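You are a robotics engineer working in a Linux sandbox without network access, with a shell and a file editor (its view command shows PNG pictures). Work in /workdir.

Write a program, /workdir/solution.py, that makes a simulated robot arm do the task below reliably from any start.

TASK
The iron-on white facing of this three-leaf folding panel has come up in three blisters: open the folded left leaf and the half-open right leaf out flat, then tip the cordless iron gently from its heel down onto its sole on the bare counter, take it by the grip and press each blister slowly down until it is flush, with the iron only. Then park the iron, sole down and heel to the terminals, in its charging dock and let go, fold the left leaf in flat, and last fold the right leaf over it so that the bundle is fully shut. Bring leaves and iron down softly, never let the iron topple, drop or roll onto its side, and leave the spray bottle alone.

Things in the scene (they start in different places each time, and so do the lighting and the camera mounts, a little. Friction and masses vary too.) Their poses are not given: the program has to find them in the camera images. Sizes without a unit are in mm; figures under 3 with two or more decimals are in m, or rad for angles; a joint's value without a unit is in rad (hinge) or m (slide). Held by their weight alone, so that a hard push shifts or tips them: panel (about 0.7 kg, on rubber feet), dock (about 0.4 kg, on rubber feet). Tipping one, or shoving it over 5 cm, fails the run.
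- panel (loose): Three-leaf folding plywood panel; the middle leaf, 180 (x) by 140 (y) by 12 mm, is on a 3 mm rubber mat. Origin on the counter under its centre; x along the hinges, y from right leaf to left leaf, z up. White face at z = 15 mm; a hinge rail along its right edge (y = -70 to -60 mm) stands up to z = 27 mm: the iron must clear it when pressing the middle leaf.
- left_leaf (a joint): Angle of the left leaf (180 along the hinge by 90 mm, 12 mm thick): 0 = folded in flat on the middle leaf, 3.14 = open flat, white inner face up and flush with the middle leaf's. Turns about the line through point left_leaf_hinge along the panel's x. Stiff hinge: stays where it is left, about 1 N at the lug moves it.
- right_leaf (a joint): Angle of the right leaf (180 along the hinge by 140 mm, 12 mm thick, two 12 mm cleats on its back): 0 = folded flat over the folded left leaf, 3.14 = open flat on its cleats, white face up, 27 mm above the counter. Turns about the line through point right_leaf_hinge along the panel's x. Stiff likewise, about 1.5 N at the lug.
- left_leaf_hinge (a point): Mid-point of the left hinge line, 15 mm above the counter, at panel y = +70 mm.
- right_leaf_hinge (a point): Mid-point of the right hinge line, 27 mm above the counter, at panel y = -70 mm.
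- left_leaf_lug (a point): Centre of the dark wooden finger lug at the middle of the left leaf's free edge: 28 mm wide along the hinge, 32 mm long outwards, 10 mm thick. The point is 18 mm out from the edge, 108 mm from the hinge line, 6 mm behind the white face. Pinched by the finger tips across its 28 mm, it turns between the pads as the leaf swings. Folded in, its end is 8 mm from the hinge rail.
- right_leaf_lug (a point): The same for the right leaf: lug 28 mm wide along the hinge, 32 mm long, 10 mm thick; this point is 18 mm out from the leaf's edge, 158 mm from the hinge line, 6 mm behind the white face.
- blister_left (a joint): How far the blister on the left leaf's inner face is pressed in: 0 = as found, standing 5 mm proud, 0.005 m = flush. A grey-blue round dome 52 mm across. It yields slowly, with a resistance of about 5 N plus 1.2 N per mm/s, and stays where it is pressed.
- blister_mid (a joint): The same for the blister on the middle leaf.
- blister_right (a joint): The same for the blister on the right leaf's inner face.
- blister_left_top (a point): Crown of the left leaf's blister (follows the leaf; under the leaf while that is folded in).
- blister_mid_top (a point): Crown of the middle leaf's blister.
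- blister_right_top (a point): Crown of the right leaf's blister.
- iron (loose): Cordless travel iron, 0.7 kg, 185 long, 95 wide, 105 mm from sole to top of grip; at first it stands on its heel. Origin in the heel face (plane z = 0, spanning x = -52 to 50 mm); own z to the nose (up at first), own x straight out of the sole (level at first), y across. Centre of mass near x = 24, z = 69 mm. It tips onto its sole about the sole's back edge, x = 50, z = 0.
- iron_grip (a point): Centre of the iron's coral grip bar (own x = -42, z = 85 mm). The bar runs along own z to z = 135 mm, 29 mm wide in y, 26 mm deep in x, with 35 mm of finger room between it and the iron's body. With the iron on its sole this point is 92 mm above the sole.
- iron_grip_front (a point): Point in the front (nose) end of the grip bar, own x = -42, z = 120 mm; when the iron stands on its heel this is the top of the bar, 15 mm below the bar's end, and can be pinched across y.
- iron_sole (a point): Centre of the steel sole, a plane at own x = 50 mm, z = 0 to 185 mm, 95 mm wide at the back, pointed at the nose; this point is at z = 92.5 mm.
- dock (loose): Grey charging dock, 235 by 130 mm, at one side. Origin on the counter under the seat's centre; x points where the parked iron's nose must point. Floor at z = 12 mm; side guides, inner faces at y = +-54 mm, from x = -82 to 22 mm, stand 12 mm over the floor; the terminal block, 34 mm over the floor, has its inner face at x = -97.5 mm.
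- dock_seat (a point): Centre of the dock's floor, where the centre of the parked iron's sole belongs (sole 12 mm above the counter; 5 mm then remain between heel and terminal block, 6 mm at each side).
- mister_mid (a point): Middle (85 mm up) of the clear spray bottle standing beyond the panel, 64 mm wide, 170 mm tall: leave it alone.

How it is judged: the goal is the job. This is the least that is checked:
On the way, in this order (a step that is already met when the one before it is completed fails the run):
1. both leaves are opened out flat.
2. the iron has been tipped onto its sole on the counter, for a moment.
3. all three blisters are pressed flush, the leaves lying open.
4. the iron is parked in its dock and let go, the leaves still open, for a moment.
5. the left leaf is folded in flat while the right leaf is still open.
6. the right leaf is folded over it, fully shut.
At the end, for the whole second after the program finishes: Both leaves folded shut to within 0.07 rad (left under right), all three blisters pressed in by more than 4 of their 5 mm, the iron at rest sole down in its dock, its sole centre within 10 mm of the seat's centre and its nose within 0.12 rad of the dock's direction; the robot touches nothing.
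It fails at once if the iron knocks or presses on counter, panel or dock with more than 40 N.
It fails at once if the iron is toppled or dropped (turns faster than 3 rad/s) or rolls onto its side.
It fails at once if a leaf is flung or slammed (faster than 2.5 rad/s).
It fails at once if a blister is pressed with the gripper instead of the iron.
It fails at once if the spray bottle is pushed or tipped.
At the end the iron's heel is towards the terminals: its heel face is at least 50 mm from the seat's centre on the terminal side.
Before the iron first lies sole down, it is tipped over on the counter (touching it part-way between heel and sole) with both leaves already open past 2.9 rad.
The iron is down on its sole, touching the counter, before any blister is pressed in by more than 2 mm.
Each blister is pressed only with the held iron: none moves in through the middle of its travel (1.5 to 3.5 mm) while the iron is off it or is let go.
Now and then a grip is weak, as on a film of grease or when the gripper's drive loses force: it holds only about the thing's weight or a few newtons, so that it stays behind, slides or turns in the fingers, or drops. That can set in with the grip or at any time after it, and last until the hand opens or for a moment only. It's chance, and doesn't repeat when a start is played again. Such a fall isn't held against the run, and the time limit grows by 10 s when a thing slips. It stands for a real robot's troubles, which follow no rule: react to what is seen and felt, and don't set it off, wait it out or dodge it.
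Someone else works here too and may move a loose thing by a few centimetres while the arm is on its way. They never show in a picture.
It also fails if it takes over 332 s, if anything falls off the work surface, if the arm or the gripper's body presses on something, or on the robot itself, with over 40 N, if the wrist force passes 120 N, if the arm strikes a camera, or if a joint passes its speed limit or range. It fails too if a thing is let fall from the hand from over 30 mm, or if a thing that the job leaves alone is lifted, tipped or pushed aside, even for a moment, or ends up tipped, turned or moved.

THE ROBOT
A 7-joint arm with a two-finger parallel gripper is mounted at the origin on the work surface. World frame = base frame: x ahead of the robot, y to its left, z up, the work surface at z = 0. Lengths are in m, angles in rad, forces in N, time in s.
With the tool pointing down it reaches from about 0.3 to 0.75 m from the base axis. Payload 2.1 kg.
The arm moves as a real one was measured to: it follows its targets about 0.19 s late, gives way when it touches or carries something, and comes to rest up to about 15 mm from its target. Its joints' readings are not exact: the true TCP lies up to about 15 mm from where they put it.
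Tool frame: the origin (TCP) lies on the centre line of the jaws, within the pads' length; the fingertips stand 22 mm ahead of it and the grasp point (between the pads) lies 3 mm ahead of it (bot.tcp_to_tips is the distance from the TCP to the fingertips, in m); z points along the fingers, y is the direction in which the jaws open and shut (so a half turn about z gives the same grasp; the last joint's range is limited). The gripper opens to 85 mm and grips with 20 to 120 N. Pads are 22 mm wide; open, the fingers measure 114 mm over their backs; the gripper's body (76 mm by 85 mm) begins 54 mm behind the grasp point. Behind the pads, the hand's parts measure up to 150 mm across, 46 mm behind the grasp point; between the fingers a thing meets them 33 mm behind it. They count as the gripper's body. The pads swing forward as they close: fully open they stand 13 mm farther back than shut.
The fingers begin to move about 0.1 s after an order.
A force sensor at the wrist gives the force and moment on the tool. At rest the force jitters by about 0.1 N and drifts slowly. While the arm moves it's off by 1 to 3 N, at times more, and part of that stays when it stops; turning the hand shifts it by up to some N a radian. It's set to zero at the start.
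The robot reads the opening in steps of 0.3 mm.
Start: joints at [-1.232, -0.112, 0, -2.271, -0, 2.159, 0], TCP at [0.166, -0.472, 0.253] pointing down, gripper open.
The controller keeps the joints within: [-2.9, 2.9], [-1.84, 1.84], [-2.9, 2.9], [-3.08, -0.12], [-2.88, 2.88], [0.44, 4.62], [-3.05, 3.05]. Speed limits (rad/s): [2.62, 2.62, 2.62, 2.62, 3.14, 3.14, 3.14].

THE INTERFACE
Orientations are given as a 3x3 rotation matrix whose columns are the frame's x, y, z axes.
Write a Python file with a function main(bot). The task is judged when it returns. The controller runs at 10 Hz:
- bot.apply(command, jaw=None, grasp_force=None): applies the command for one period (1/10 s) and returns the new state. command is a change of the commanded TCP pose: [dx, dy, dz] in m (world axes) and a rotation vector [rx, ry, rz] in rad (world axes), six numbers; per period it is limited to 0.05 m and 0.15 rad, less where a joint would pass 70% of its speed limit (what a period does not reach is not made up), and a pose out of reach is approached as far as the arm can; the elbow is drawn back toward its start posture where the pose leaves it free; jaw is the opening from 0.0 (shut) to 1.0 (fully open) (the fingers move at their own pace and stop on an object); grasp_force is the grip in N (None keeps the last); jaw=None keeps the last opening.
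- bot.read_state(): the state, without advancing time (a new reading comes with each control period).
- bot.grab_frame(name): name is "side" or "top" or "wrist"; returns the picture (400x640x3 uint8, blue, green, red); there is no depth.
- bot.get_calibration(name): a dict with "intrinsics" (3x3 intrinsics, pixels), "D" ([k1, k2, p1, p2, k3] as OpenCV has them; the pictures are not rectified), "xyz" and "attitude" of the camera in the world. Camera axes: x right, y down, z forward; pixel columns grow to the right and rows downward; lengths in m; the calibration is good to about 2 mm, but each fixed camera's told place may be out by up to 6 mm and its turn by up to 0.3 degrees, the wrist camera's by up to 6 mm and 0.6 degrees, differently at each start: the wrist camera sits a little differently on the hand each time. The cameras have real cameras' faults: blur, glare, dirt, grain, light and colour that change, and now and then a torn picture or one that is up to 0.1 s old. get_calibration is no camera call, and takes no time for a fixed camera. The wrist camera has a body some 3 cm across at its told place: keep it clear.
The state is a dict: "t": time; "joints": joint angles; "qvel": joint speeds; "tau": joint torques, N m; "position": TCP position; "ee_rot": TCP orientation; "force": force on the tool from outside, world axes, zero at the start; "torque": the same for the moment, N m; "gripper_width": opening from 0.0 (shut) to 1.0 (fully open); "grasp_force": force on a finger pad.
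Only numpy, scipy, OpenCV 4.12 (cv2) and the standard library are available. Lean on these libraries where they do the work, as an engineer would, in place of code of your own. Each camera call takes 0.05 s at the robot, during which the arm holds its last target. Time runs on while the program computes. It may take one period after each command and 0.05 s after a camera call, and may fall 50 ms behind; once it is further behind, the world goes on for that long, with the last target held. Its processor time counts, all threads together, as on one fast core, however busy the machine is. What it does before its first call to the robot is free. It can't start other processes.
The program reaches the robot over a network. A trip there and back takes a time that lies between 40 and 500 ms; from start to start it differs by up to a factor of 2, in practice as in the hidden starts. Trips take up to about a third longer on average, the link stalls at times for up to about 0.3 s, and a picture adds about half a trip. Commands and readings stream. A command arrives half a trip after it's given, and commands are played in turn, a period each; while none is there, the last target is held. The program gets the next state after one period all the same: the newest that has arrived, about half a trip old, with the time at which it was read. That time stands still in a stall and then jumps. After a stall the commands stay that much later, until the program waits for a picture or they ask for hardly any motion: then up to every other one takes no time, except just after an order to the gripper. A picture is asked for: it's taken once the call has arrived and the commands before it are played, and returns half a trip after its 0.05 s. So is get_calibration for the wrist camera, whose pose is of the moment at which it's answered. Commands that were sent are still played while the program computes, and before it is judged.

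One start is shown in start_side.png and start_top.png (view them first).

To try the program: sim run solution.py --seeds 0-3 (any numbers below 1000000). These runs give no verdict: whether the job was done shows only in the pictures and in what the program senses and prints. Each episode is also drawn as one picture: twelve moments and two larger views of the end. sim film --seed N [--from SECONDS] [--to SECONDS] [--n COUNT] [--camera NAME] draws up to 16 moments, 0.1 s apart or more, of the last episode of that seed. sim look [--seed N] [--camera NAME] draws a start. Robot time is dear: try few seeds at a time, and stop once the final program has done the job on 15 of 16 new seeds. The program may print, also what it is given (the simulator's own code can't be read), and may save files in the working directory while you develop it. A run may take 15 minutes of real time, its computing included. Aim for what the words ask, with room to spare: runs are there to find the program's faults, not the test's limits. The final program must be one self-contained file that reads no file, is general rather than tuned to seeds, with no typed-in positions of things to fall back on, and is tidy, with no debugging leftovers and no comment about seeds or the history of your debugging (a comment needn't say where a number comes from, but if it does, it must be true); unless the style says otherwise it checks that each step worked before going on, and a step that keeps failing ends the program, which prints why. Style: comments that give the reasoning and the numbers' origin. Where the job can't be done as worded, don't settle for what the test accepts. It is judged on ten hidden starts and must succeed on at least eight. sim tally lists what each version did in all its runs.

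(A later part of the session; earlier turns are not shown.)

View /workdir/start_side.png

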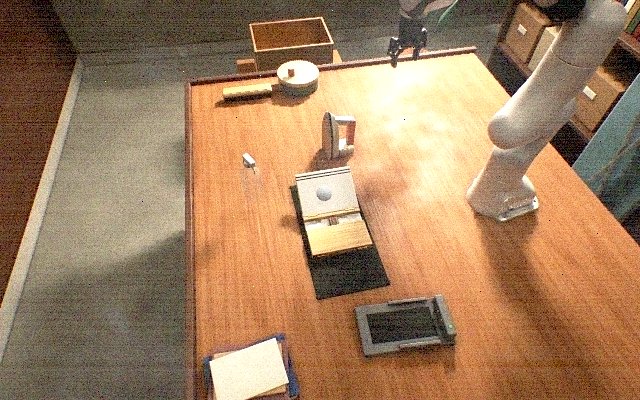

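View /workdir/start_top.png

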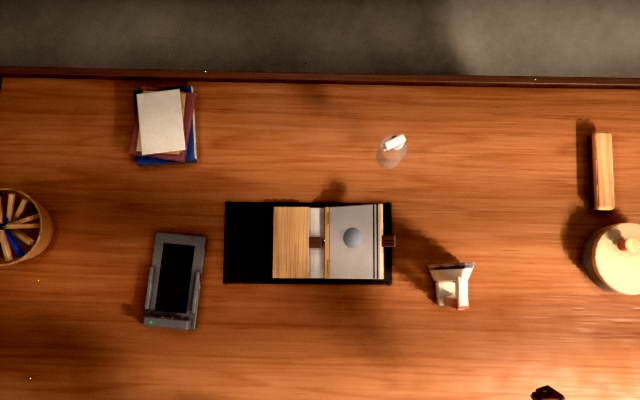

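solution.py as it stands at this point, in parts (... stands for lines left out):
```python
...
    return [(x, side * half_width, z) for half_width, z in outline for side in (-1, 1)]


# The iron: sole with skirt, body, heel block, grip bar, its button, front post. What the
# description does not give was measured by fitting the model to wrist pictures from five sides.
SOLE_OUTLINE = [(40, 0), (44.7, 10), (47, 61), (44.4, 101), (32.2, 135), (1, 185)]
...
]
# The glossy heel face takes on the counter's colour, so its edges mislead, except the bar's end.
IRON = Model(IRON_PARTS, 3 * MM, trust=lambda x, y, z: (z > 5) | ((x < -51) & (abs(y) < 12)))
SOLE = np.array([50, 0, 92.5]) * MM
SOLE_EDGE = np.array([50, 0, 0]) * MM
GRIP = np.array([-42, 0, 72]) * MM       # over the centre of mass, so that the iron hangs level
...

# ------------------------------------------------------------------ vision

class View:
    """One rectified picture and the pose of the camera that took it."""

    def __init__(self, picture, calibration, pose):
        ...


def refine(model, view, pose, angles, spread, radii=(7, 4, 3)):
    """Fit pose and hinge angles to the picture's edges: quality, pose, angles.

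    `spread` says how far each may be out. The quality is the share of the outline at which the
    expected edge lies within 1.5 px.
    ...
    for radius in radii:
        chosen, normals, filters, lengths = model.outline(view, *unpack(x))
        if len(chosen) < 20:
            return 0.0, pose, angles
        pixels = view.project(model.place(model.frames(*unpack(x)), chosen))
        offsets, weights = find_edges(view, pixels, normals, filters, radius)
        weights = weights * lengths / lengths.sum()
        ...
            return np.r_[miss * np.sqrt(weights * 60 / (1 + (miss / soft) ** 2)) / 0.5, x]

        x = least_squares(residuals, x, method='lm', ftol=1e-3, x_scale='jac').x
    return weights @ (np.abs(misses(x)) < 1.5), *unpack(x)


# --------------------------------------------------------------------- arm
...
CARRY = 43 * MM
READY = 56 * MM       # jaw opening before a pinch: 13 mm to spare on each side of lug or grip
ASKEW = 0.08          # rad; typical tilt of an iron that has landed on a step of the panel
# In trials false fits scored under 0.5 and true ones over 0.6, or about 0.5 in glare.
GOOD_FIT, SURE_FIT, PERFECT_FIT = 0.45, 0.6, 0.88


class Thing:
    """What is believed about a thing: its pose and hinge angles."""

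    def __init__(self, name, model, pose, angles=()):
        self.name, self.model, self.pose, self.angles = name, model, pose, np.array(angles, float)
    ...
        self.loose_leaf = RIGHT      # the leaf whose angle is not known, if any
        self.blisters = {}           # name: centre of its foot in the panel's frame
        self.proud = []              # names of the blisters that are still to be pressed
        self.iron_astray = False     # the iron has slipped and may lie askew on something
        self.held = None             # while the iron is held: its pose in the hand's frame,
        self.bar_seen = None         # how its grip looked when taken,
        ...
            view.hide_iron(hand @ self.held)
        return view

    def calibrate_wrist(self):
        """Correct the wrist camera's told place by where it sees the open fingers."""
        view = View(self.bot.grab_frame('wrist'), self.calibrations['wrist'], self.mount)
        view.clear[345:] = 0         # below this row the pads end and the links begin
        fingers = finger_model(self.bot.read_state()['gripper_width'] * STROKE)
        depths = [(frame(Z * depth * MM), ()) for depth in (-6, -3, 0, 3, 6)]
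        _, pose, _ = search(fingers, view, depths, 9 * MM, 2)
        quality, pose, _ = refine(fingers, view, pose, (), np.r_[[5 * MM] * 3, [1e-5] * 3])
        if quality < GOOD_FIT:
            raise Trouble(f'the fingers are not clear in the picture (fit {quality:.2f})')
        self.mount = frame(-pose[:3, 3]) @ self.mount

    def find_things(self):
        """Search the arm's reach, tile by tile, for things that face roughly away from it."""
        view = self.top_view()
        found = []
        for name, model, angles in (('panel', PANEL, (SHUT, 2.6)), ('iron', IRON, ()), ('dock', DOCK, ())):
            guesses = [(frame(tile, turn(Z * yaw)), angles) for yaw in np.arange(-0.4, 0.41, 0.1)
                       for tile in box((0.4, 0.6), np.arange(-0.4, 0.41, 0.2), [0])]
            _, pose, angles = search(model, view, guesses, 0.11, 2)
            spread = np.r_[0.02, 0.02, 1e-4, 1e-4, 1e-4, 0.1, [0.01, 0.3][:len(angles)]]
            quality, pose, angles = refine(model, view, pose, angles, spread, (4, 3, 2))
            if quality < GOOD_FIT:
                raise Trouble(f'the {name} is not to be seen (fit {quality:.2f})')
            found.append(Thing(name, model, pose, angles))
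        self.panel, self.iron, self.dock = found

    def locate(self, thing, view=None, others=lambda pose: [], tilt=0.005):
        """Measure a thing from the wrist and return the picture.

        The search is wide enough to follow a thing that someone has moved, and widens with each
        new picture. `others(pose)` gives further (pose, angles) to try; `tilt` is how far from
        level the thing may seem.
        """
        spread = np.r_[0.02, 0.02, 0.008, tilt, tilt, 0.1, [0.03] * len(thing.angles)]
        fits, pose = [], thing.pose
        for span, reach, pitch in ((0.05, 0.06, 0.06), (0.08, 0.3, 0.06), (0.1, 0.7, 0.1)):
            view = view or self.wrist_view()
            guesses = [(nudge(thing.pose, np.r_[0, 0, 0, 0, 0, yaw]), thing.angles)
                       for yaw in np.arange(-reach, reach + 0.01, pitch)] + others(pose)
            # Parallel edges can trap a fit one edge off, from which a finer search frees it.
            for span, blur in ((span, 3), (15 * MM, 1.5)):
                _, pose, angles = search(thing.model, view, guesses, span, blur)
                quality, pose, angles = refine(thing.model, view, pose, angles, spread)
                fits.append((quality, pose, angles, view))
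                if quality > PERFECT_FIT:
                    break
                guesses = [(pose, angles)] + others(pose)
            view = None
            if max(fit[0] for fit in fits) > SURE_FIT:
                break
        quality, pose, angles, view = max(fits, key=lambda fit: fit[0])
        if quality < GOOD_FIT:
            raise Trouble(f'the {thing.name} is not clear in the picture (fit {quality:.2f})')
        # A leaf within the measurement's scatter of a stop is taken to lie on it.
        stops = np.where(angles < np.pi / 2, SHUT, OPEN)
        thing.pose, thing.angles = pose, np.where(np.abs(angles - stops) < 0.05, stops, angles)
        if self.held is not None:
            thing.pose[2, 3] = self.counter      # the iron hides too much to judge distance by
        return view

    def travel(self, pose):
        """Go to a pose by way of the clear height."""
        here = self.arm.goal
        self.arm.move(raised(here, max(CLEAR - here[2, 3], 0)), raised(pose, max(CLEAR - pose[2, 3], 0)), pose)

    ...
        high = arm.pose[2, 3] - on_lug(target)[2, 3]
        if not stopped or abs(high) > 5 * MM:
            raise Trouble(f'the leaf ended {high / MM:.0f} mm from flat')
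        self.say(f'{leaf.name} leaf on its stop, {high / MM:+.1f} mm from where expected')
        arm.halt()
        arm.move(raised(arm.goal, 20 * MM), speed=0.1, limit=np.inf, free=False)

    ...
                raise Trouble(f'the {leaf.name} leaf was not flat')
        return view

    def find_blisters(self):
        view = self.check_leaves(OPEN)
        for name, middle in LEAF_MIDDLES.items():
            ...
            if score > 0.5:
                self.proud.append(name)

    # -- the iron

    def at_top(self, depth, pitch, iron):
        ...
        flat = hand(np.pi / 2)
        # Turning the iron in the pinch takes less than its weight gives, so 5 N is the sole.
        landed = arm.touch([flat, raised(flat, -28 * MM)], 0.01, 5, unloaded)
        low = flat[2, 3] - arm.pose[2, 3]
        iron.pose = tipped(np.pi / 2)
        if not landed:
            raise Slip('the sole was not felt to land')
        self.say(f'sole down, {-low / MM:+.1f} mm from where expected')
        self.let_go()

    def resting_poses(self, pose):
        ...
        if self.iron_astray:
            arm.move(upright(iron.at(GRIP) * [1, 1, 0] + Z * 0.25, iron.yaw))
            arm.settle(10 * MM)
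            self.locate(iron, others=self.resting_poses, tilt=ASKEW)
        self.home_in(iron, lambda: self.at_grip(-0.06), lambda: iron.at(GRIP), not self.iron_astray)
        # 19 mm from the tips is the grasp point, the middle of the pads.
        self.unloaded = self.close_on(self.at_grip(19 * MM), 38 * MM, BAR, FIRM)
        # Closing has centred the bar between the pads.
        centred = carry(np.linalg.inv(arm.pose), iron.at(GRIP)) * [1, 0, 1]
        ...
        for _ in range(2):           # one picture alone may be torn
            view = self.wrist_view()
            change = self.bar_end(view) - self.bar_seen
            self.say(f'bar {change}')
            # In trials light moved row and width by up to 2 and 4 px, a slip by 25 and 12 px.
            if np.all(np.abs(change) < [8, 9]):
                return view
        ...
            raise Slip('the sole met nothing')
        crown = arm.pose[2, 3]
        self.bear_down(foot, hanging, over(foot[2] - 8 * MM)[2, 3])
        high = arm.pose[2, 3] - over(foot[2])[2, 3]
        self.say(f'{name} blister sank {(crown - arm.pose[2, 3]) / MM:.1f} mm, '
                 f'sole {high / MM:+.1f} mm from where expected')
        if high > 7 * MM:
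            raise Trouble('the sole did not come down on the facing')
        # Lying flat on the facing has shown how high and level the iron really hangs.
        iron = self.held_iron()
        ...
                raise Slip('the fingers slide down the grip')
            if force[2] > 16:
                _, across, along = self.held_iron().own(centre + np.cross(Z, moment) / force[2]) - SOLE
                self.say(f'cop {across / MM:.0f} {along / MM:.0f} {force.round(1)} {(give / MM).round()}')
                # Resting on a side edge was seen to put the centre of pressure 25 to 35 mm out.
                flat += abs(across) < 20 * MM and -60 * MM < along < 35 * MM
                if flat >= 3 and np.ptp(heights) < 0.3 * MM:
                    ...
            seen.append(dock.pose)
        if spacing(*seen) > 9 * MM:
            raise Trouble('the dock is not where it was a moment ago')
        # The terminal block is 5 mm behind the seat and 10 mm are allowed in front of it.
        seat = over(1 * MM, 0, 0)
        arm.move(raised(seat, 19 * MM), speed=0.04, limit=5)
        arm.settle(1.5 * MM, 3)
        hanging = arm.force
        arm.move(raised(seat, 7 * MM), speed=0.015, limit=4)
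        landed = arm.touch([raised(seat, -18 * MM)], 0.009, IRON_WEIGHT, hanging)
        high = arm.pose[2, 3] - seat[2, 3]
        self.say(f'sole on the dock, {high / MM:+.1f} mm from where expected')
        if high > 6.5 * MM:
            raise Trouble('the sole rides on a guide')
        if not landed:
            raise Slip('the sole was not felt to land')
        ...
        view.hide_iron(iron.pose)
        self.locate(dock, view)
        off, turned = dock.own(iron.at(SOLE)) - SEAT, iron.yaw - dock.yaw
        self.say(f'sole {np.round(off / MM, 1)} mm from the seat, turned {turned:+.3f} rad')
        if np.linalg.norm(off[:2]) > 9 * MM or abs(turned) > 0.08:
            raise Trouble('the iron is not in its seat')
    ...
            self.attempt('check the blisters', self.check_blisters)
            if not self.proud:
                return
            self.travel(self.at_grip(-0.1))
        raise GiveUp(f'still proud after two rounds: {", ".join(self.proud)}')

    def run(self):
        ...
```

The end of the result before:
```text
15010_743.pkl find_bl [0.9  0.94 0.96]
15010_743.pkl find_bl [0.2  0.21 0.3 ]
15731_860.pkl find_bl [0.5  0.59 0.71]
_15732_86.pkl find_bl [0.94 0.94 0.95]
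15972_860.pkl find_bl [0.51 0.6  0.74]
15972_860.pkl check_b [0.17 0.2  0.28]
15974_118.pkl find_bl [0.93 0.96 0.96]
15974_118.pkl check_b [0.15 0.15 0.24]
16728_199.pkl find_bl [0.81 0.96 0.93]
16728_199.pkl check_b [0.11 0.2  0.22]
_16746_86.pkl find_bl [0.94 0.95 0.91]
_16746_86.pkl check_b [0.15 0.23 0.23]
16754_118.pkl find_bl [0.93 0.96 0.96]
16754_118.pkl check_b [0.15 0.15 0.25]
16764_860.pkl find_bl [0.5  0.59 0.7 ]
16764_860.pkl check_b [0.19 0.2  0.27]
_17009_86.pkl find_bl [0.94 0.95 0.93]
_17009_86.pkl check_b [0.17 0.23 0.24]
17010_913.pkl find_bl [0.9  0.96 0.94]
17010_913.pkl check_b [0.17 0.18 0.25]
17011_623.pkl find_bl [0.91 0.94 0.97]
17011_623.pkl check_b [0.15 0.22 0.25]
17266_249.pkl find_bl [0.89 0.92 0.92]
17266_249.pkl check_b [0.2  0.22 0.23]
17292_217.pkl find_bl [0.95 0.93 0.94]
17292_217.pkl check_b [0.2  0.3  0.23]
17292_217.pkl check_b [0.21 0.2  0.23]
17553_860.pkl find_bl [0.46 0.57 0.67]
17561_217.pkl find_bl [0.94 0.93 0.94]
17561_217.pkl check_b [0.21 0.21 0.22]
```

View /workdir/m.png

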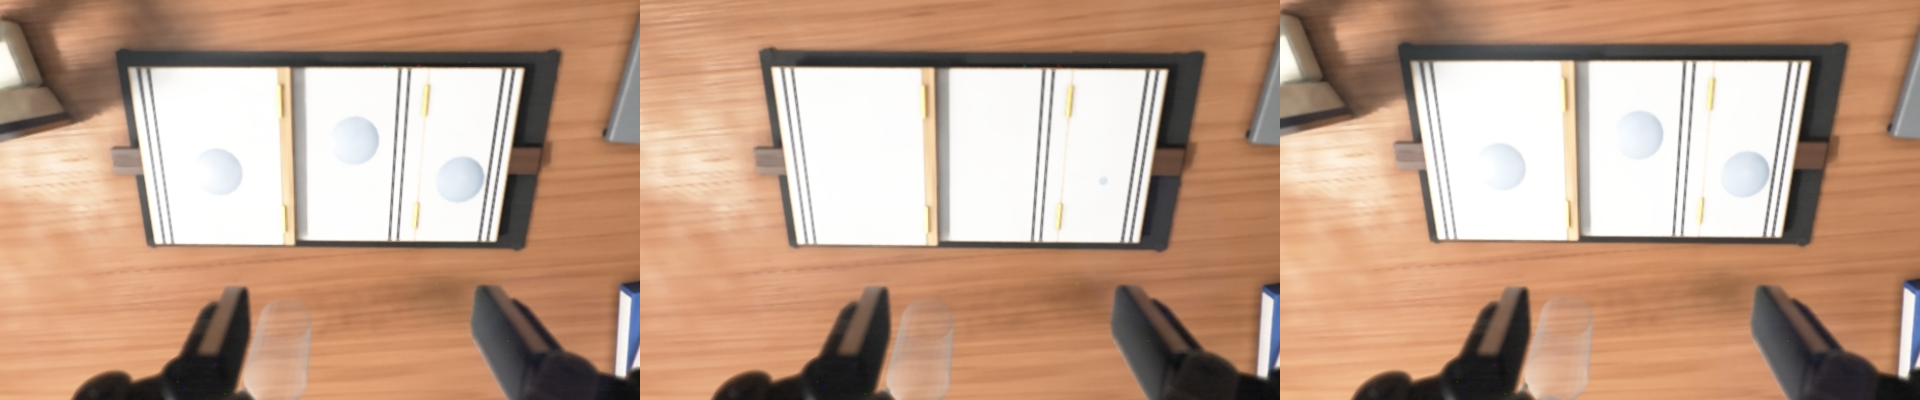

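```bash
cd /workdir && python3 - <<'E'
exec(open('/workdir/dev/ed.py').read())
between("# The iron: sole with skirt","SOLE = np.array",'''# The iron: sole with skirt, body, heel block, grip bar, the bar's end over the block, button and
# front post. What the description does not give was measured by fitting to wrist pictures.
SOLE_OUTLINE = [(40, 0), (44.7, 10), (47, 61), (44.4, 101), (32.2, 135), (1, 185)]
IRON_PARTS = [
    (mirrored(50, SOLE_OUTLINE) + mirrored(36.4, SOLE_OUTLINE), 'slate', 0),
    (mirrored(36.4, np.array(SOLE_OUTLINE) * [0.94, 0.97])
     + mirrored(6, [(30, 0), (22.5, 87), (1, 150)]), 'cream', 0),
    (bevelled((-52, 8), (-29, 29), (-3, 25), 3), 'cream', 0),
    (bevelled((-55, -29), (-14.4, 14.4), (1.5, 135), 4), 'coral', 0),
    (box((-54, -52.1), (-13, 13), (0.5, 25)), 'coral', 0),
    (box((-58.4, -55), (-8, 8), (98, 117.8)), 'white', 0),
    (mirrored(-48, [(11.5, 112), (11.5, 136)])
     + mirrored(12, [(11.5, 128), (11.5, 152)]), 'cream', 0),
]
# The glossy heel face takes on the counter's colour, so its edges mislead, except the bar's end.
IRON = Model(IRON_PARTS, 3 * MM, trust=lambda x, y, z: (z > 5) | ((x < -52) & (abs(y) < 11)))
''')
between("# In trials false fits","\n\nclass Thing","")
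rep('''    return weights @ (np.abs(misses(x)) < 1.5), *unpack(x)
''','''    return Fit(weights @ (np.abs(misses(x)) < 1.5), *unpack(x), view)


def best_fit(name, fits):
    """The best of a series of fits to new pictures, which is cut short by a sure one."""
    best = Fit(0.0, None, None, None)
    for fit in fits:
        best = fit if fit.quality > best.quality else best
        if best.quality > SURE_FIT:
            break
    if best.quality < POOR_FIT:
        raise Trouble(f'the {name} is not clear in the picture (fit {best.quality:.2f})')
    return best
''')
rep("            return 0.0, pose, angles\n","            return Fit(0.0, pose, angles, view)\n")
rep('''picture's edges: quality, pose, angles.
''','''picture's edges.
''')
rep('''class View:
''','''Fit = namedtuple('Fit', 'quality pose angles view')
# Qualities seen in trials: true fits mostly 0.6 to 1, in glare down to 0.4; fits that were one
# edge off up to 0.85; fits that were nowhere near about 0.3.
POOR_FIT, SURE_FIT, PERFECT_FIT = 0.35, 0.6, 0.88


class View:
''')
between("    def calibrate_wrist(self","    def travel(",'''    def calibrate_wrist(self):
        """Correct the wrist camera's told place by where it sees the open fingers."""
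        fingers = finger_model(self.arm.opening)
        depths = [(frame(Z * depth * MM), ()) for depth in (-6, -3, 0, 3, 6)]

        def look():
            view = View(self.bot.grab_frame('wrist'), self.calibrations['wrist'], self.mount)
            view.clear[345:] = 0     # below this row the pads end and the links begin
            _, pose, _ = search(fingers, view, depths, 9 * MM, 2)
            return refine(fingers, view, pose, (), np.r_[[5 * MM] * 3, [1e-5] * 3])

        fit = best_fit('gripper', (look() for _ in range(3)))
        self.mount = frame(-fit.pose[:3, 3]) @ self.mount

    def find(self, name, model, angles=()):
        """Search the arm's reach, tile by tile, for a thing that faces roughly away from it."""
        guesses = [(frame(tile, turn(Z * yaw)), angles) for yaw in np.arange(-0.4, 0.41, 0.1)
                   for tile in box((0.4, 0.6), np.arange(-0.4, 0.41, 0.2), [0])]
        spread = np.r_[0.02, 0.02, 1e-4, 1e-4, 1e-4, 0.1, [0.01, 0.3][:len(angles)]]

        def look():
            view = self.top_view()
            return refine(model, view, *search(model, view, guesses, 0.11, 2)[1:], spread, (4, 3, 2))

        fit = best_fit(name, (look() for _ in range(3)))
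        return Thing(name, model, fit.pose, fit.angles)

    def find_things(self):
        self.panel = self.find('panel', PANEL, (SHUT, 2.6))     # the right leaf is half open
        self.iron, self.dock = self.find('iron', IRON), self.find('dock', DOCK)

    def locate(self, thing, view=None, others=lambda pose: [], tilt=0.005):
        """Measure a thing from the wrist, starting with `view` if given. Returns the picture.

        The search is wide enough to follow a thing that someone has moved, and widens with each
        new picture. `others(pose)` gives further (pose, angles) to try; `tilt` is how far from
        level the thing may seem.
        """
        model = thing.model
        spread = np.r_[0.02, 0.02, 0.008, tilt, tilt, 0.1, [0.03] * len(thing.angles)]

        def looks(view, pose):
            for span, reach, pitch in ((0.05, 0.06, 0.06), (0.08, 0.3, 0.06), (0.1, 0.7, 0.1)):
                view = view or self.wrist_view()
                guesses = [(nudge(thing.pose, np.r_[0, 0, 0, 0, 0, yaw]), thing.angles)
                           for yaw in np.arange(-reach, reach + 0.01, pitch)] + others(pose)
                fit = refine(model, view, *search(model, view, guesses, span, 3)[1:], spread)
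                if fit.quality < PERFECT_FIT:
                    # Parallel edges can trap a fit one edge off; a finer search frees it.
                    guesses = [(fit.pose, fit.angles)] + others(fit.pose)
                    finer = refine(model, view, *search(model, view, guesses, 15 * MM, 1.5)[1:], spread)
                    fit = finer if finer.quality > fit.quality else fit
                yield fit
                view, pose = None, fit.pose

        _, thing.pose, angles, view = best_fit(thing.name, looks(view, thing.pose))
        # A leaf within the measurement's scatter of a stop is taken to lie on it.
        stops = np.where(angles < np.pi / 2, SHUT, OPEN)
        thing.angles = np.where(np.abs(angles - stops) < 0.05, stops, angles)
        if self.held is not None:
            thing.pose[2, 3] = self.counter      # the iron hides too much to judge distance by
        return view

''')
between("    def find_blisters(self","    # -- the iron",'''    # -- the blisters

    def spot_dome(self, view, place, domes, span):
        """The best match, 0 to 1, of a dome's rim near a place on the panel, and where it is."""
        guess = [(self.panel.pose @ frame(place), ())]
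        match, pose, _ = max((search(dome, view, guess, span, 1.5) for dome in domes),
                             key=lambda found: found[0])
        return match, self.panel.own(pose[:3, 3])

    def close_view(self, place):
        """A picture from just over a place on the panel, where the hand shades the glare."""
        self.arm.move(upright(self.panel.at(place + Z * 0.11), self.panel.yaw))
        self.arm.settle(10 * MM)
        return self.locate(self.panel)

    def find_blisters(self):
        """In trials a blister matched by 0.9, in glare by 0.5, and bare facing by up to 0.3."""
        view = self.check_leaves(OPEN)
        for name, middle in LEAF_MIDDLES.items():
            self.glare = self.glare or self.spot_dome(view, middle, DOMES[:1], 35 * MM)[0] < 0.6
            view = self.close_view(middle) if self.glare else view
            match, self.blisters[name] = self.spot_dome(view, middle, DOMES[:1], 35 * MM)
            if match < 0.35:
                raise Trouble(f'the {name} blister is not to be seen')
        self.proud = list(self.blisters)

    def check_blisters(self):
        """A dome that stands 1 mm proud still shows as a disc 23 mm across."""
        view, proud = self.check_leaves(OPEN), []
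        for name, foot in self.blisters.items():
            view = self.close_view(foot) if self.glare else view
            if self.spot_dome(view, foot, DOMES, 5 * MM)[0] > 0.4:
                proud.append(name)
        self.proud = proud

''')
rep("""        self.iron_astray = False     #""","""        self.glare = False           # the facing is too bright to judge it from afar
        self.iron_astray = False     #""")
rep("""        self.say(f'{leaf.name} leaf on its stop, {high / MM:+.1f} mm from where expected')
""","")
rep("""        low = flat[2, 3] - arm.pose[2, 3]
""","")
rep("""        self.say(f'sole down, {-low / MM:+.1f} mm from where expected')
""","")
rep("""            self.say(f'bar {change}')
""","")
rep("""                self.say(f'cop {across / MM:.0f} {along / MM:.0f} {force.round(1)} {(give / MM).round()}')
""","")
between("        high = arm.pose[2, 3] - over(foot[2])[2, 3]","            raise Trouble('the sole did not come",'''        self.say(f'the {name} blister sank {(crown - arm.pose[2, 3]) / MM:.1f} mm')
        if arm.pose[2, 3] - over(foot[2])[2, 3] > 7 * MM:
''')
between("        high = arm.pose[2, 3] - seat[2, 3]","            raise Trouble('the sole rides",'''        if arm.pose[2, 3] - seat[2, 3] > 6 * MM:     # half the guides' height
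''')
rep("""        # The terminal block is 5 mm behind the seat and 10 mm are allowed in front of it.
        seat = over(1 * MM, 0, 0)""","""        seat = over(0, 0, 0)""")
rep("self.say(f'sole {np.round(off / MM, 1)} mm from the seat, turned {turned:+.3f} rad')",
    "self.say(f'the sole is {np.round(off[:2] / MM, 1)} mm from the seat, turned {turned:+.3f} rad')")
rep("""            self.travel(self.at_grip(-0.1))
""","")
rep("""            self.locate(iron, others=self.resting_poses, tilt=ASKEW)
""","""            self.locate(iron, others=self.resting_poses, tilt=ASKEW)
        elif spacing(arm.goal, self.at_grip(0)) > 0.18:
            self.travel(self.at_grip(-0.1))
""")
save()
E
sed -i 's/_L\[.fits.\].append(dict(t=/_L["fits"].append(dict(t=/' dev/hook.py
sed -n '/^# -* job/,$p' solution.py; awk 'length>100' solution.py | wc -l; python3 -m pyflakes solution.py
```

```text
# --------------------------------------------------------------------- job

CLEAR = 0.26          # TCP height that keeps the fingers over iron, bottle and an upright leaf
# The sole is carried 11 mm over the highest blister: so low that an iron that slips over the
# panel lands while its grip is still between the pads.
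CARRY = 43 * MM
READY = 56 * MM       # jaw opening before a pinch: 13 mm to spare on each side of lug or grip
ASKEW = 0.08          # rad; typical tilt of an iron that has landed on a step of the panel


class Thing:
    """What is believed about a thing: its pose and hinge angles."""

    def __init__(self, name, model, pose, angles=()):
        self.name, self.model, self.pose, self.angles = name, model, pose, np.array(angles, float)

    def at(self, point):
        return carry(self.pose, point)

    def own(self, point):
        return carry(np.linalg.inv(self.pose), point)

    @property
    def yaw(self):
        """Taken from the y axis, which stays level however the iron is tipped."""
        return heading(np.cross(self.pose[:3, 1], Z))

    @property
    def standing(self):
        return self.pose[2, 2] > 0.7

    def slant(self):
        """The rotation vector that would set the thing level on its base, or the iron on its sole."""
        return np.cross(self.pose[:3, 2] if self.standing else -self.pose[:3, 0], Z)

    def level(self, pivot):
        self.pose = about(pivot, self.slant()) @ self.pose


class Job:
    def __init__(self, bot):
        self.bot, self.arm = bot, Arm(bot)
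        self.calibrations = {name: bot.get_calibration(name) for name in ('top', 'wrist')}
        told = self.calibrations['wrist']
        self.mount = np.linalg.inv(self.arm.pose) @ frame(told['xyz'], told['attitude'])
        self.panel = self.iron = self.dock = None
        self.counter = 0.0           # its height as the joint readings would have it
        self.loose_leaf = RIGHT      # the leaf whose angle is not known, if any
        self.blisters = {}           # name: centre of its foot in the panel's frame
        self.proud = []              # names of the blisters that are still to be pressed
        self.glare = False           # the facing is too bright to judge it from afar
        self.iron_astray = False     # the iron has slipped and may lie askew on something
        self.held = None             # while the iron is held: its pose in the hand's frame,
        self.bar_seen = None         # how its grip looked when taken,
        self.unloaded = None         # and the force reading without it

    def say(self, text):
        print(f'{self.arm.state["t"]:5.1f} s  {text}')

    def attempt(self, name, step, *arguments, tries=4):
        """Run a step until it works."""
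        trouble = None
        for _ in range(tries):
            try:
                if trouble:
                    self.recover(trouble)
                step(*arguments)
                return self.say(f'{name}: done')
            except Trouble as new:
                trouble = new
                self.say(f'{name}: {trouble}')
        raise GiveUp(f'could not {name} in {tries} tries: {trouble}')

    def recover(self, trouble):
        """Get clear of whatever is touched, so that the step can start afresh."""
        arm = self.arm
        if self.held is None:
            return self.let_go()
        try:
            if isinstance(trouble, Slip):
                raise trouble
            arm.effort = HANGING
            arm.halt()
            arm.wait(0.4)
            self.check_hold()
            self.lift_iron()
        except Slip:
            self.put_down()

    def let_go(self):
        arm = self.arm
        arm.watch, arm.effort, self.held = None, np.zeros(6), None
        arm.halt()
        arm.work_jaw(max(READY, arm.opening))
        arm.move(arm.goal @ frame(-Z * 45 * MM), speed=0.1, limit=np.inf, free=False)

    # -- seeing

    def top_view(self):
        told = self.calibrations['top']
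        return View(self.bot.grab_frame('top'), told, frame(told['xyz'], told['attitude']))

    def wrist_view(self):
        """A wrist picture with the fingers and their links left out. The hand must be still."""
        picture = self.bot.grab_frame('wrist')
        self.arm.state = self.bot.read_state()
        hand = self.arm.pose
        view = View(picture, self.calibrations['wrist'], hand @ self.mount)
        half, tip = self.arm.opening / 2 / MM, tip_reach(self.arm.opening) / MM
        for side in (-1, 1):
            for corners in (box((-13, 14), (half - 3, half + 16), (tip + 3, tip - 40)),
                            box((-20, 20), (half - 6, half + 38), (tip - 40, tip - 55))):
                view.hide(carry(hand, np.array(corners) * [1, side, 1] * MM))
        view.clear[378:] = 0         # the palm can show in the last rows
        if self.held is not None:
            view.hide_iron(hand @ self.held)
        return view

    def calibrate_wrist(self):
        """Correct the wrist camera's told place by where it sees the open fingers."""
        fingers = finger_model(self.arm.opening)
        depths = [(frame(Z * depth * MM), ()) for depth in (-6, -3, 0, 3, 6)]

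        def look():
            view = View(self.bot.grab_frame('wrist'), self.calibrations['wrist'], self.mount)
            view.clear[345:] = 0     # below this row the pads end and the links begin
            _, pose, _ = search(fingers, view, depths, 9 * MM, 2)
            return refine(fingers, view, pose, (), np.r_[[5 * MM] * 3, [1e-5] * 3])

        fit = best_fit('gripper', (look() for _ in range(3)))
        self.mount = frame(-fit.pose[:3, 3]) @ self.mount

    def find(self, name, model, angles=()):
        """Search the arm's reach, tile by tile, for a thing that faces roughly away from it."""
        guesses = [(frame(tile, turn(Z * yaw)), angles) for yaw in np.arange(-0.4, 0.41, 0.1)
                   for tile in box((0.4, 0.6), np.arange(-0.4, 0.41, 0.2), [0])]
        spread = np.r_[0.02, 0.02, 1e-4, 1e-4, 1e-4, 0.1, [0.01, 0.3][:len(angles)]]

        def look():
            view = self.top_view()
            return refine(model, view, *search(model, view, guesses, 0.11, 2)[1:], spread, (4, 3, 2))

        fit = best_fit(name, (look() for _ in range(3)))
        return Thing(name, model, fit.pose, fit.angles)

    def find_things(self):
        self.panel = self.find('panel', PANEL, (SHUT, 2.6))     # the right leaf is half open
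        self.iron, self.dock = self.find('iron', IRON), self.find('dock', DOCK)

    def locate(self, thing, view=None, others=lambda pose: [], tilt=0.005):
        """Measure a thing from the wrist, starting with `view` if given. Returns the picture.

        The search is wide enough to follow a thing that someone has moved, and widens with each
        new picture. `others(pose)` gives further (pose, angles) to try; `tilt` is how far from
        level the thing may seem.
        """
        model = thing.model
        spread = np.r_[0.02, 0.02, 0.008, tilt, tilt, 0.1, [0.03] * len(thing.angles)]

        def looks(view, pose):
            for span, reach, pitch in ((0.05, 0.06, 0.06), (0.08, 0.3, 0.06), (0.1, 0.7, 0.1)):
                view = view or self.wrist_view()
                guesses = [(nudge(thing.pose, np.r_[0, 0, 0, 0, 0, yaw]), thing.angles)
                           for yaw in np.arange(-reach, reach + 0.01, pitch)] + others(pose)
                fit = refine(model, view, *search(model, view, guesses, span, 3)[1:], spread)
                if fit.quality < PERFECT_FIT:
                    # Parallel edges can trap a fit one edge off; a finer search frees it.
                    guesses = [(fit.pose, fit.angles)] + others(fit.pose)
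                    finer = refine(model, view, *search(model, view, guesses, 15 * MM, 1.5)[1:], spread)
                    fit = finer if finer.quality > fit.quality else fit
                yield fit
                view, pose = None, fit.pose

        _, thing.pose, angles, view = best_fit(thing.name, looks(view, thing.pose))
        # A leaf within the measurement's scatter of a stop is taken to lie on it.
        stops = np.where(angles < np.pi / 2, SHUT, OPEN)
        thing.angles = np.where(np.abs(angles - stops) < 0.05, stops, angles)
        if self.held is not None:
            thing.pose[2, 3] = self.counter      # the iron hides too much to judge distance by
        return view

    def travel(self, pose):
        """Go to a pose by way of the clear height."""
        here = self.arm.goal
        self.arm.move(raised(here, max(CLEAR - here[2, 3], 0)), raised(pose, max(CLEAR - pose[2, 3], 0)), pose)

    def home_in(self, thing, hover, pivot, level=True):
        """Go to `hover()` and look, until a look leaves that pose nearly where it was.

        A thing known to be `level` is set level about `pivot()`, the point that is to be touched.
        """
        for _ in range(4):
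            expected = hover()
            self.arm.move(expected, speed=0.13, limit=12 if self.held is None else 6)
            self.arm.settle(6 * MM)
            view = None if self.held is None else self.check_hold()
            self.locate(thing, view, tilt=0.005 if level else ASKEW)
            if level:
                thing.level(pivot())
            if spacing(hover(), expected) < 12 * MM:
                return
        raise Trouble(f'the {thing.name} is somewhere else in every picture')

    def survey_panel(self):
        """Look at the whole panel. As it lies level, its seeming slant is the hand's true tilt."""
        panel, arm, leaf = self.panel, self.arm, self.loose_leaf
        arm.set_jaw(STROKE)
        self.travel(upright(panel.at([-0.01, -0.015, 0.29]), panel.yaw))
        arm.settle(10 * MM)
        sweep = [np.where(np.arange(2) == leaf.index, angle, panel.angles)
                 for angle in np.linspace(SHUT, OPEN, 32)] if leaf else []
        view = self.locate(panel, others=lambda pose: [(pose, angles) for angles in sweep], tilt=0.02)
        correction = about(arm.pose[:3, 3], panel.slant())
        arm.straighten(panel.slant())
        panel.pose, view.pose = correction @ panel.pose, correction @ view.pose
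        self.counter, self.loose_leaf = panel.pose[2, 3], None
        return view

    # -- the leaves

    def lug(self, leaf, angle, out=18 * MM):
        """The point of the lug that lies `out` from the leaf's edge."""
        return self.panel.at(carry(about(leaf.hinge, leaf.axis * angle), leaf.edge + leaf.outward * out))

    def tips_at(self, leaf, point, lean=0.0):
        """The hand's pose with its shut fingertips at a point, leaning about the leaf's axis."""
        return upright(point, self.panel.yaw + leaf.facing, lean) @ frame(-Z * tip_reach(0))

    def turn_leaf(self, leaf, target):
        """Pull a leaf by its lug until it is upright, then push it down onto its stop."""
        arm, panel = self.arm, self.panel
        if self.loose_leaf:
            self.survey_panel()
        sense = 1 if target == OPEN else -1

        def lug():
            return self.lug(leaf, panel.angles[leaf.index])

        arm.set_jaw(READY)
        self.travel(self.tips_at(leaf, lug() + Z * 0.06))
        # An upright leaf shows only its edge from here, but is only pushed, which needs no precision.
        if abs(panel.angles[leaf.index] - np.pi / 2) > 0.3:
            self.home_in(panel, lambda: self.tips_at(leaf, lug() + Z * 0.04), lug)
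        self.loose_leaf = leaf
        while sense * (panel.angles[leaf.index] - np.pi / 2) < -0.3:
            self.pull(leaf, sense)
        self.push(leaf, target, sense)
        panel.angles[leaf.index], self.loose_leaf = target, None

    def pull(self, leaf, sense):
        """Pinch the lug and raise the leaf by up to 0.88 rad, the hand turning with it.

        Turning the lug between the pads was measured to take 0.35 N m, more than the hinge does,
        and both together drag the panel along. So the hand turns a tenth further than the leaf,
        which lets the pads' friction help. Two short pulls keep the wrist well off the counter.
        """
        arm, start = self.arm, self.panel.angles[leaf.index]
        risen = np.pi / 2 + sense * (start - np.pi / 2)
        swing = sense * min(0.88, np.pi / 2 + 0.2 - risen)
        # The left lug's centre lies only 6 mm over the middle leaf or the mat.
        depth = 4 * MM if leaf is LEFT and risen < 0.2 else 7 * MM

        def pinch(share):
            lean = -sense * min(risen / 2, 0.45) + 1.1 * share * swing
            # 22 mm out, the pads clear the rail by 7 mm and stay off the middle blister.
            point = self.lug(leaf, start + share * swing, 22 * MM)
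            return self.tips_at(leaf, point, lean) @ frame(Z * depth)

        before = self.close_on(pinch(0), 15 * MM, 28 * MM, 20)
        for share in chain(eased(0.8 + abs(swing) / 0.5), repeat(1, 3)):
            arm.step(pinch(share), free=False)
            if arm.opening < 22 * MM:
                raise Slip('the lug slipped out of the fingers')
            if np.linalg.norm(arm.force - before) > 14:
                raise Trouble('the leaf does not follow')
        arm.work_jaw(70 * MM)        # turning back, the hand strays up to 10 mm along the hinge
        self.panel.angles[leaf.index] += swing

    def push(self, leaf, target, sense):
        arm, panel = self.arm, self.panel
        ahead = panel.pose[:3, 1] * leaf.outward[1] * -sense      # level, the way the leaf falls

        def on_lug(angle, above=0.0):
            # The fingertips' leading edge, 11 mm from their centre, rides on the lug's face,
            # which is 5 mm from the lug's centre. On a flat lug they end up centred.
            sine, cosine = np.sin(abs(angle - target)), np.cos(angle - target)
            offset = -ahead * 16 * MM * sine + Z * cosine * (5 * MM + 11 * MM * sine / (1 + sine))
            return self.tips_at(leaf, self.lug(leaf, angle) + offset + Z * above)

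        # Start 15 mm behind the lug, to which the open fingers come level or from above.
        start = panel.angles[leaf.index]
        start -= sense * 15 * MM / np.linalg.norm(self.lug(leaf, start) - panel.at(leaf.hinge))
        behind = on_lug(start)
        arm.move(raised(behind, max(arm.goal[2, 3] - behind[2, 3], 0)), speed=0.08, limit=6)
        arm.settle(4 * MM, 1)
        arm.work_jaw(0, 20)
        if arm.opening > 3 * MM:
            raise Trouble('the fingers shut on the lug instead of behind it')
        arc = [on_lug(angle) for angle in np.linspace(start, target - sense * 0.06, 16)]
        arm.move(*arc, speed=0.075, limit=8, free=False)
        # The hinge takes at most 1.5 N, so 5 N is the stop.
        stopped = arm.touch([on_lug(target), on_lug(target, -16 * MM)], 0.012, 5)
        high = arm.pose[2, 3] - on_lug(target)[2, 3]
        if not stopped or abs(high) > 5 * MM:
            raise Trouble(f'the leaf ended {high / MM:.0f} mm from flat')
        arm.halt()
        arm.move(raised(arm.goal, 20 * MM), speed=0.1, limit=np.inf, free=False)
< truncated lines 308-359 >
... self.check_leaves(OPEN), []
        for name, foot in self.blisters.items():
            view = self.close_view(foot) if self.glare else view
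            if self.spot_dome(view, foot, DOMES, 5 * MM)[0] > 0.4:
                proud.append(name)
        self.proud = proud

    # -- the iron

    def at_top(self, depth, pitch, iron):
        """The hand's pose with its fingertips `depth` past the front end of the grip."""
        return upright(carry(iron, GRIP_FRONT), self.iron.yaw, pitch) @ frame(Z * (depth - tip_reach(BAR)))

    def at_grip(self, depth):
        """The hand's pose, square to the lying iron, with its fingertips `depth` past the grip."""
        return self.iron.pose @ frame(GRIP, IN_HAND.T) @ frame(Z * (depth - tip_reach(BAR)))

    def tip_iron(self):
        """Pinch the top of the grip and lead it along its arc about the sole's back edge.

        The hand starts leaning and turns with the iron until it points down, which is all that
        the arm's reach allows. By then the edge is behind the pinch, so that lowering the hand
        turns the iron on between the lightly closed pads.
        """
        arm, iron = self.arm, self.iron
        lean, depth = -0.75, 14 * MM
        arm.set_jaw(STROKE)
        self.travel(upright(iron.at(SOLE) * [1, 1, 0] + Z * 0.29, iron.yaw))
        arm.settle(10 * MM)
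        # After a slip the iron may have come down either way.
        other_way = about(SOLE_EDGE, Y * np.pi / 2 * (1 if iron.standing else -1))
        self.locate(iron, others=lambda pose: [(iron.pose @ other_way, ())])
        if not iron.standing:
            return
        arm.set_jaw(READY)
        self.home_in(iron, lambda: self.at_top(-0.06, lean, iron.pose), lambda: iron.at(GRIP_FRONT))
        unloaded = self.close_on(self.at_top(depth, lean, iron.pose), 34 * MM, BAR, 20)

        def tipped(angle):
            return iron.pose @ about(SOLE_EDGE, Y * angle)

        def hand(angle):
            return self.at_top(depth, min(lean + angle, 0), tipped(angle))

        path = [hand(angle) for angle in eased(6.5) * (np.pi / 2 - 0.06)]
        for count, pose in enumerate(path):
            arm.step(pose, free=False)
            if arm.opening < 22 * MM:
                raise Slip('the iron slipped out of the fingers')
            if np.linalg.norm(arm.force - unloaded) > 16:
                # Letting go half-way would topple it, so it is first stood back on its heel.
                for earlier in path[count::-1]:
                    arm.step(earlier, free=False)
                arm.wait(0.5)
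                raise Trouble('the iron does not follow')
        flat = hand(np.pi / 2)
        # Turning the iron in the pinch takes less than its weight gives, so 5 N is the sole.
        landed = arm.touch([flat, raised(flat, -28 * MM)], 0.01, 5, unloaded)
        iron.pose = tipped(np.pi / 2)
        if not landed:
            raise Slip('the sole was not felt to land')
        self.let_go()

    def resting_poses(self, pose):
        """How the iron may lie after a slip: on counter, dock or a leaf, or across a step."""
        level = frame(carry(pose, SOLE) * [1, 1, 0], turn(Z * self.iron.yaw))
        return [(level @ frame(Z * (self.counter + height), turn(X * roll) @ ON_SOLE) @ frame(-SOLE), ())
                for height in (0, 0.015, 0.03) for roll in (-0.15, 0, 0.15)]

    def take_iron(self):
        arm, iron = self.arm, self.iron
        arm.set_jaw(READY)
        if self.iron_astray:
            arm.move(upright(iron.at(GRIP) * [1, 1, 0] + Z * 0.25, iron.yaw))
            arm.settle(10 * MM)
            self.locate(iron, others=self.resting_poses, tilt=ASKEW)
        elif spacing(arm.goal, self.at_grip(0)) > 0.18:
            self.travel(self.at_grip(-0.1))
        self.home_in(iron, lambda: self.at_grip(-0.06), lambda: iron.at(GRIP), not self.iron_astray)
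        # 19 mm from the tips is the grasp point, the middle of the pads.
        self.unloaded = self.close_on(self.at_grip(19 * MM), 38 * MM, BAR, FIRM)
        # Closing has centred the bar between the pads.
        centred = carry(np.linalg.inv(arm.pose), iron.at(GRIP)) * [1, 0, 1]
        self.held, self.iron_astray = frame(centred, IN_HAND) @ frame(-GRIP), False
        self.bar_seen = self.bar_end(self.wrist_view())
        arm.watch, arm.effort = self.watch_iron, HANGING
        self.lift_iron()
        arm.settle(6 * MM)
        if self.unloaded[2] - arm.force[2] < 0.5 * IRON_WEIGHT:
            raise Slip('the iron stayed behind')

    def holding(self, sole, yaw):
        """The hand's pose that holds the iron level with its sole's centre at a point."""
        return frame(sole, turn(Z * yaw) @ ON_SOLE) @ frame(-SOLE) @ np.linalg.inv(self.held)

    def held_iron(self):
        return Thing('iron', IRON, self.arm.pose @ self.held)

    def lift_iron(self):
        iron = self.held_iron()
        x, y, z = iron.at(SOLE)
        height = max(self.counter + CARRY, z + 8 * MM)
        self.arm.move(self.holding([x, y, height], iron.yaw), speed=0.06, limit=np.inf, free=False)

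    def watch_iron(self):
        if self.arm.opening < 22 * MM or self.arm.state['grasp_force'] < 0.3 * FIRM:
            raise Slip('the grip on the iron gave way')

    def bar_end(self, view):
        """The row at which the held grip's coral ends in a picture, and its width in px."""
        behind_fingers = np.array(box([-55], (-24, 24), (-14, 42))) * MM
        x, y, width, height = cv2.boundingRect(np.int32(view.project(
            carry(self.arm.pose @ self.held, behind_fingers))))
        redness = cv2.GaussianBlur(view.tones[max(y, 0):y + height, x:x + width, 2], None, 1.5)
        # In the lower half the bar fills over half of the window and the cream body the rest.
        body, bar = np.percentile(redness[len(redness) // 2:], (15, 85))
        shapes, _ = cv2.findContours(np.uint8(redness >= (body + bar) / 2), cv2.RETR_EXTERNAL,
                                     cv2.CHAIN_APPROX_SIMPLE, offset=(x, max(y, 0)))
        return np.array(cv2.boundingRect(max(shapes, key=cv2.contourArea))[1:3])

    def check_hold(self):
        """See that the iron sits in the hand as it did when taken, and return the picture."""
        for _ in range(2):           # one picture alone may be torn
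            view = self.wrist_view()
            change = self.bar_end(view) - self.bar_seen
            # In trials light moved row and width by up to 2 and 4 px, a slip by 25 and 12 px.
            if np.all(np.abs(change) < [8, 9]):
                return view
        raise Slip('the iron has shifted in the fingers')

    def put_down(self):
        """Lower the iron onto whatever is under it and open the hand, which ends a weak grip."""
        arm = self.arm
        arm.watch, arm.effort = None, np.zeros(6)
        self.iron.pose, self.iron_astray = self.held_iron().pose, True
        arm.halt()
        arm.wait(0.6)                # time for the fingers to shut if they are empty
        if arm.opening > 22 * MM:
            # A slipping grip never builds up force, so the way down ends at the counter.
            sole = self.iron.at(SOLE)
            drop = max(sole[2] - self.counter, 0) + 4 * MM
            arm.touch([raised(arm.goal, -drop)], 0.015, 2, self.unloaded)
            # The iron's own weight sinks a blister, which must not happen after it is let go.
            if any(np.abs(self.iron.own(self.panel.at(self.blisters[name]))[1]) < 0.075 for name in self.proud):
                arm.wait(4)
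        self.let_go()

    def press(self, name):
        arm, panel, foot = self.arm, self.panel, self.blisters[name]
        if self.held is None:
            self.take_iron()
        # The nose stays over the mat, away from the bottle, and the side 14 mm off the rail.
        x = min(foot[0], 10 * MM)
        y = max(foot[1], 2 * MM) if name == 'middle' else foot[1]

        def over(height, sideways=y):
            return self.holding(panel.at([x, sideways, height]), panel.yaw)

        # Coming in line with the panel first keeps the nose from sweeping past the bottle.
        arm.move(over(CARRY, panel.own(self.held_iron().at(SOLE))[1]), over(CARRY), speed=0.13, limit=6)
        self.home_in(panel, lambda: over(CARRY), lambda: panel.at(foot))
        hanging = arm.state
        arm.move(over(foot[2] + 11 * MM), speed=0.03, limit=5)
        if not arm.touch([over(foot[2] - 8 * MM)], 0.007, 2, hanging['force']):
            raise Slip('the sole met nothing')
        crown = arm.pose[2, 3]
        self.bear_down(foot, hanging, over(foot[2] - 8 * MM)[2, 3])
        self.say(f'the {name} blister sank {(crown - arm.pose[2, 3]) / MM:.1f} mm')
        if arm.pose[2, 3] - over(foot[2])[2, 3] > 7 * MM:
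            raise Trouble('the sole did not come down on the facing')
        # Lying flat on the facing has shown how high and level the iron really hangs.
        iron = self.held_iron()
        iron.level(iron.at(GRIP))
        self.held = np.linalg.inv(arm.pose) @ raised(iron.pose, panel.at(foot)[2] - iron.at(SOLE)[2])
        self.proud.remove(name)
        arm.effort = HANGING
        arm.halt()
        self.lift_iron()

    def bear_down(self, foot, hanging, lowest):
        """Build up 19 N through the blister until the sole lies flat and has stopped sinking.

        That is nearly four times what the blister withstands and half of what is allowed. Raising
        it by 4 N/s sinks the blister at about 3 mm/s. A sole that rests on one edge would leave
        the blister proud, so the hand gives way until the centre of pressure is well inside it.
        """
        arm, centre, start = self.arm, self.panel.at(foot), self.arm.goal
        push, give, heights = np.zeros(3), np.zeros(3), deque(maxlen=6)
        flat = 0
        for _ in range(100):
            force = arm.force - hanging['force']
            sensor = carry(arm.pose, -Z * TCP)       # moments are reported about the last joint
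            moment = arm.state['torque'] - hanging['torque'] - np.cross(centre - sensor, force)
            moment[2] = 0
            push = np.clip(push + np.clip(0.15 * (force - 19 * Z), -0.4, 0.8), [-8, -8, -28], [8, 8, 0])
            # Moments under 0.2 N m may be sensor error. At 25 mrad/s the lag overshoots by 10 mrad,
            # less than the wrist's friction and softness take up.
            rate = np.clip(0.1 * (moment - np.clip(moment, -0.2, 0.2)), -0.025, 0.025)
            give = np.clip(give + rate * PERIOD, -0.08, 0.08)
            arm.effort = HANGING + np.r_[push, np.cross(centre - arm.pose[:3, 3], push)]
            arm.step(about(centre, give) @ start, free=False)
            heights.append(arm.pose[2, 3])
            if heights[-1] < lowest:
                raise Slip('the fingers slide down the grip')
            if force[2] > 16:
                _, across, along = self.held_iron().own(centre + np.cross(Z, moment) / force[2]) - SOLE
                # Resting on a side edge was seen to put the centre of pressure 25 to 35 mm out.
                flat += abs(across) < 20 * MM and -60 * MM < along < 35 * MM
                if flat >= 3 and np.ptp(heights) < 0.3 * MM:
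                    return
        raise Trouble('the sole does not settle flat')

    def park(self):
        arm, dock, iron = self.arm, self.dock, self.iron
        if self.held is None:
            self.take_iron()

        def over(forward, sideways, height):
            return self.holding(dock.at(SEAT + np.array([forward, sideways, height])), dock.yaw)

        # From above, the iron hides all of the dock but its back end. So the dock is measured
        # from the panel's side first, at a height that clears the terminal block.
        side = 0.12 * np.sign(dock.own(self.panel.pose[:3, 3])[1])
        seen = []
        for pose in (lambda: over(25 * MM, side, 45 * MM), lambda: over(3 * MM, 0, 45 * MM)):
            arm.move(pose(), speed=0.13, limit=6)
            arm.settle(6 * MM)
            self.locate(dock, self.check_hold())
            dock.level(dock.at(SEAT))
            seen.append(dock.pose)
        if spacing(*seen) > 9 * MM:
            raise Trouble('the dock is not where it was a moment ago')
        seat = over(0, 0, 0)
        arm.move(raised(seat, 19 * MM), speed=0.04, limit=5)
        arm.settle(1.5 * MM, 3)
        hanging = arm.force
        arm.move(raised(seat, 7 * MM), speed=0.015, limit=4)
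        landed = arm.touch([raised(seat, -18 * MM)], 0.009, IRON_WEIGHT, hanging)
        if arm.pose[2, 3] - seat[2, 3] > 6 * MM:     # half the guides' height
            raise Trouble('the sole rides on a guide')
        if not landed:
            raise Slip('the sole was not felt to land')
        iron.pose = self.held_iron().pose
        self.let_go()
        self.check_parked()

    def check_parked(self):
        arm, dock, iron = self.arm, self.dock, self.iron
        arm.move(self.at_grip(-0.085))
        arm.settle(10 * MM)
        view = self.locate(iron)
        view.hide_iron(iron.pose)
        self.locate(dock, view)
        off, turned = dock.own(iron.at(SOLE)) - SEAT, iron.yaw - dock.yaw
        self.say(f'the sole is {np.round(off[:2] / MM, 1)} mm from the seat, turned {turned:+.3f} rad')
        if np.linalg.norm(off[:2]) > 9 * MM or abs(turned) > 0.08:
            raise Trouble('the iron is not in its seat')

    def iron_blisters(self):
        """Press, park and look; once more if a blister still shows."""
        for _ in range(2):
            # Nearest first, so that the iron is not carried across a blister it could fall on.
            start = self.iron.at(SOLE)
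            for name in sorted(self.proud, key=lambda n: np.linalg.norm(self.panel.at(self.blisters[n]) - start)):
                self.attempt(f'press the {name} blister', self.press, name)
            self.attempt('park the iron', self.park)
            self.attempt('check the blisters', self.check_blisters)
            if not self.proud:
                return
        raise GiveUp(f'still proud after two rounds: {", ".join(self.proud)}')

    def run(self):
        self.attempt('calibrate the wrist camera', self.calibrate_wrist)
        self.attempt('find the things', self.find_things)
        # The right leaf opens first, so that it is out of the hand's way at the left lug.
        self.attempt('open the right leaf', self.turn_leaf, RIGHT, OPEN)
        self.attempt('open the left leaf', self.turn_leaf, LEFT, OPEN)
        self.attempt('find the blisters', self.find_blisters)
        self.attempt('tip the iron', self.tip_iron)
        self.iron_blisters()
        self.attempt('fold the left leaf', self.turn_leaf, LEFT, SHUT)
        self.attempt('fold the right leaf', self.turn_leaf, RIGHT, SHUT)
        self.attempt('check the bundle', self.check_leaves, SHUT)


def main(bot):
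    job = Job(bot)
    try:
        job.run()
    except GiveUp as reason:
        job.say(f'stopped: {reason}')
        if job.held is not None:
            job.put_down()
24
```

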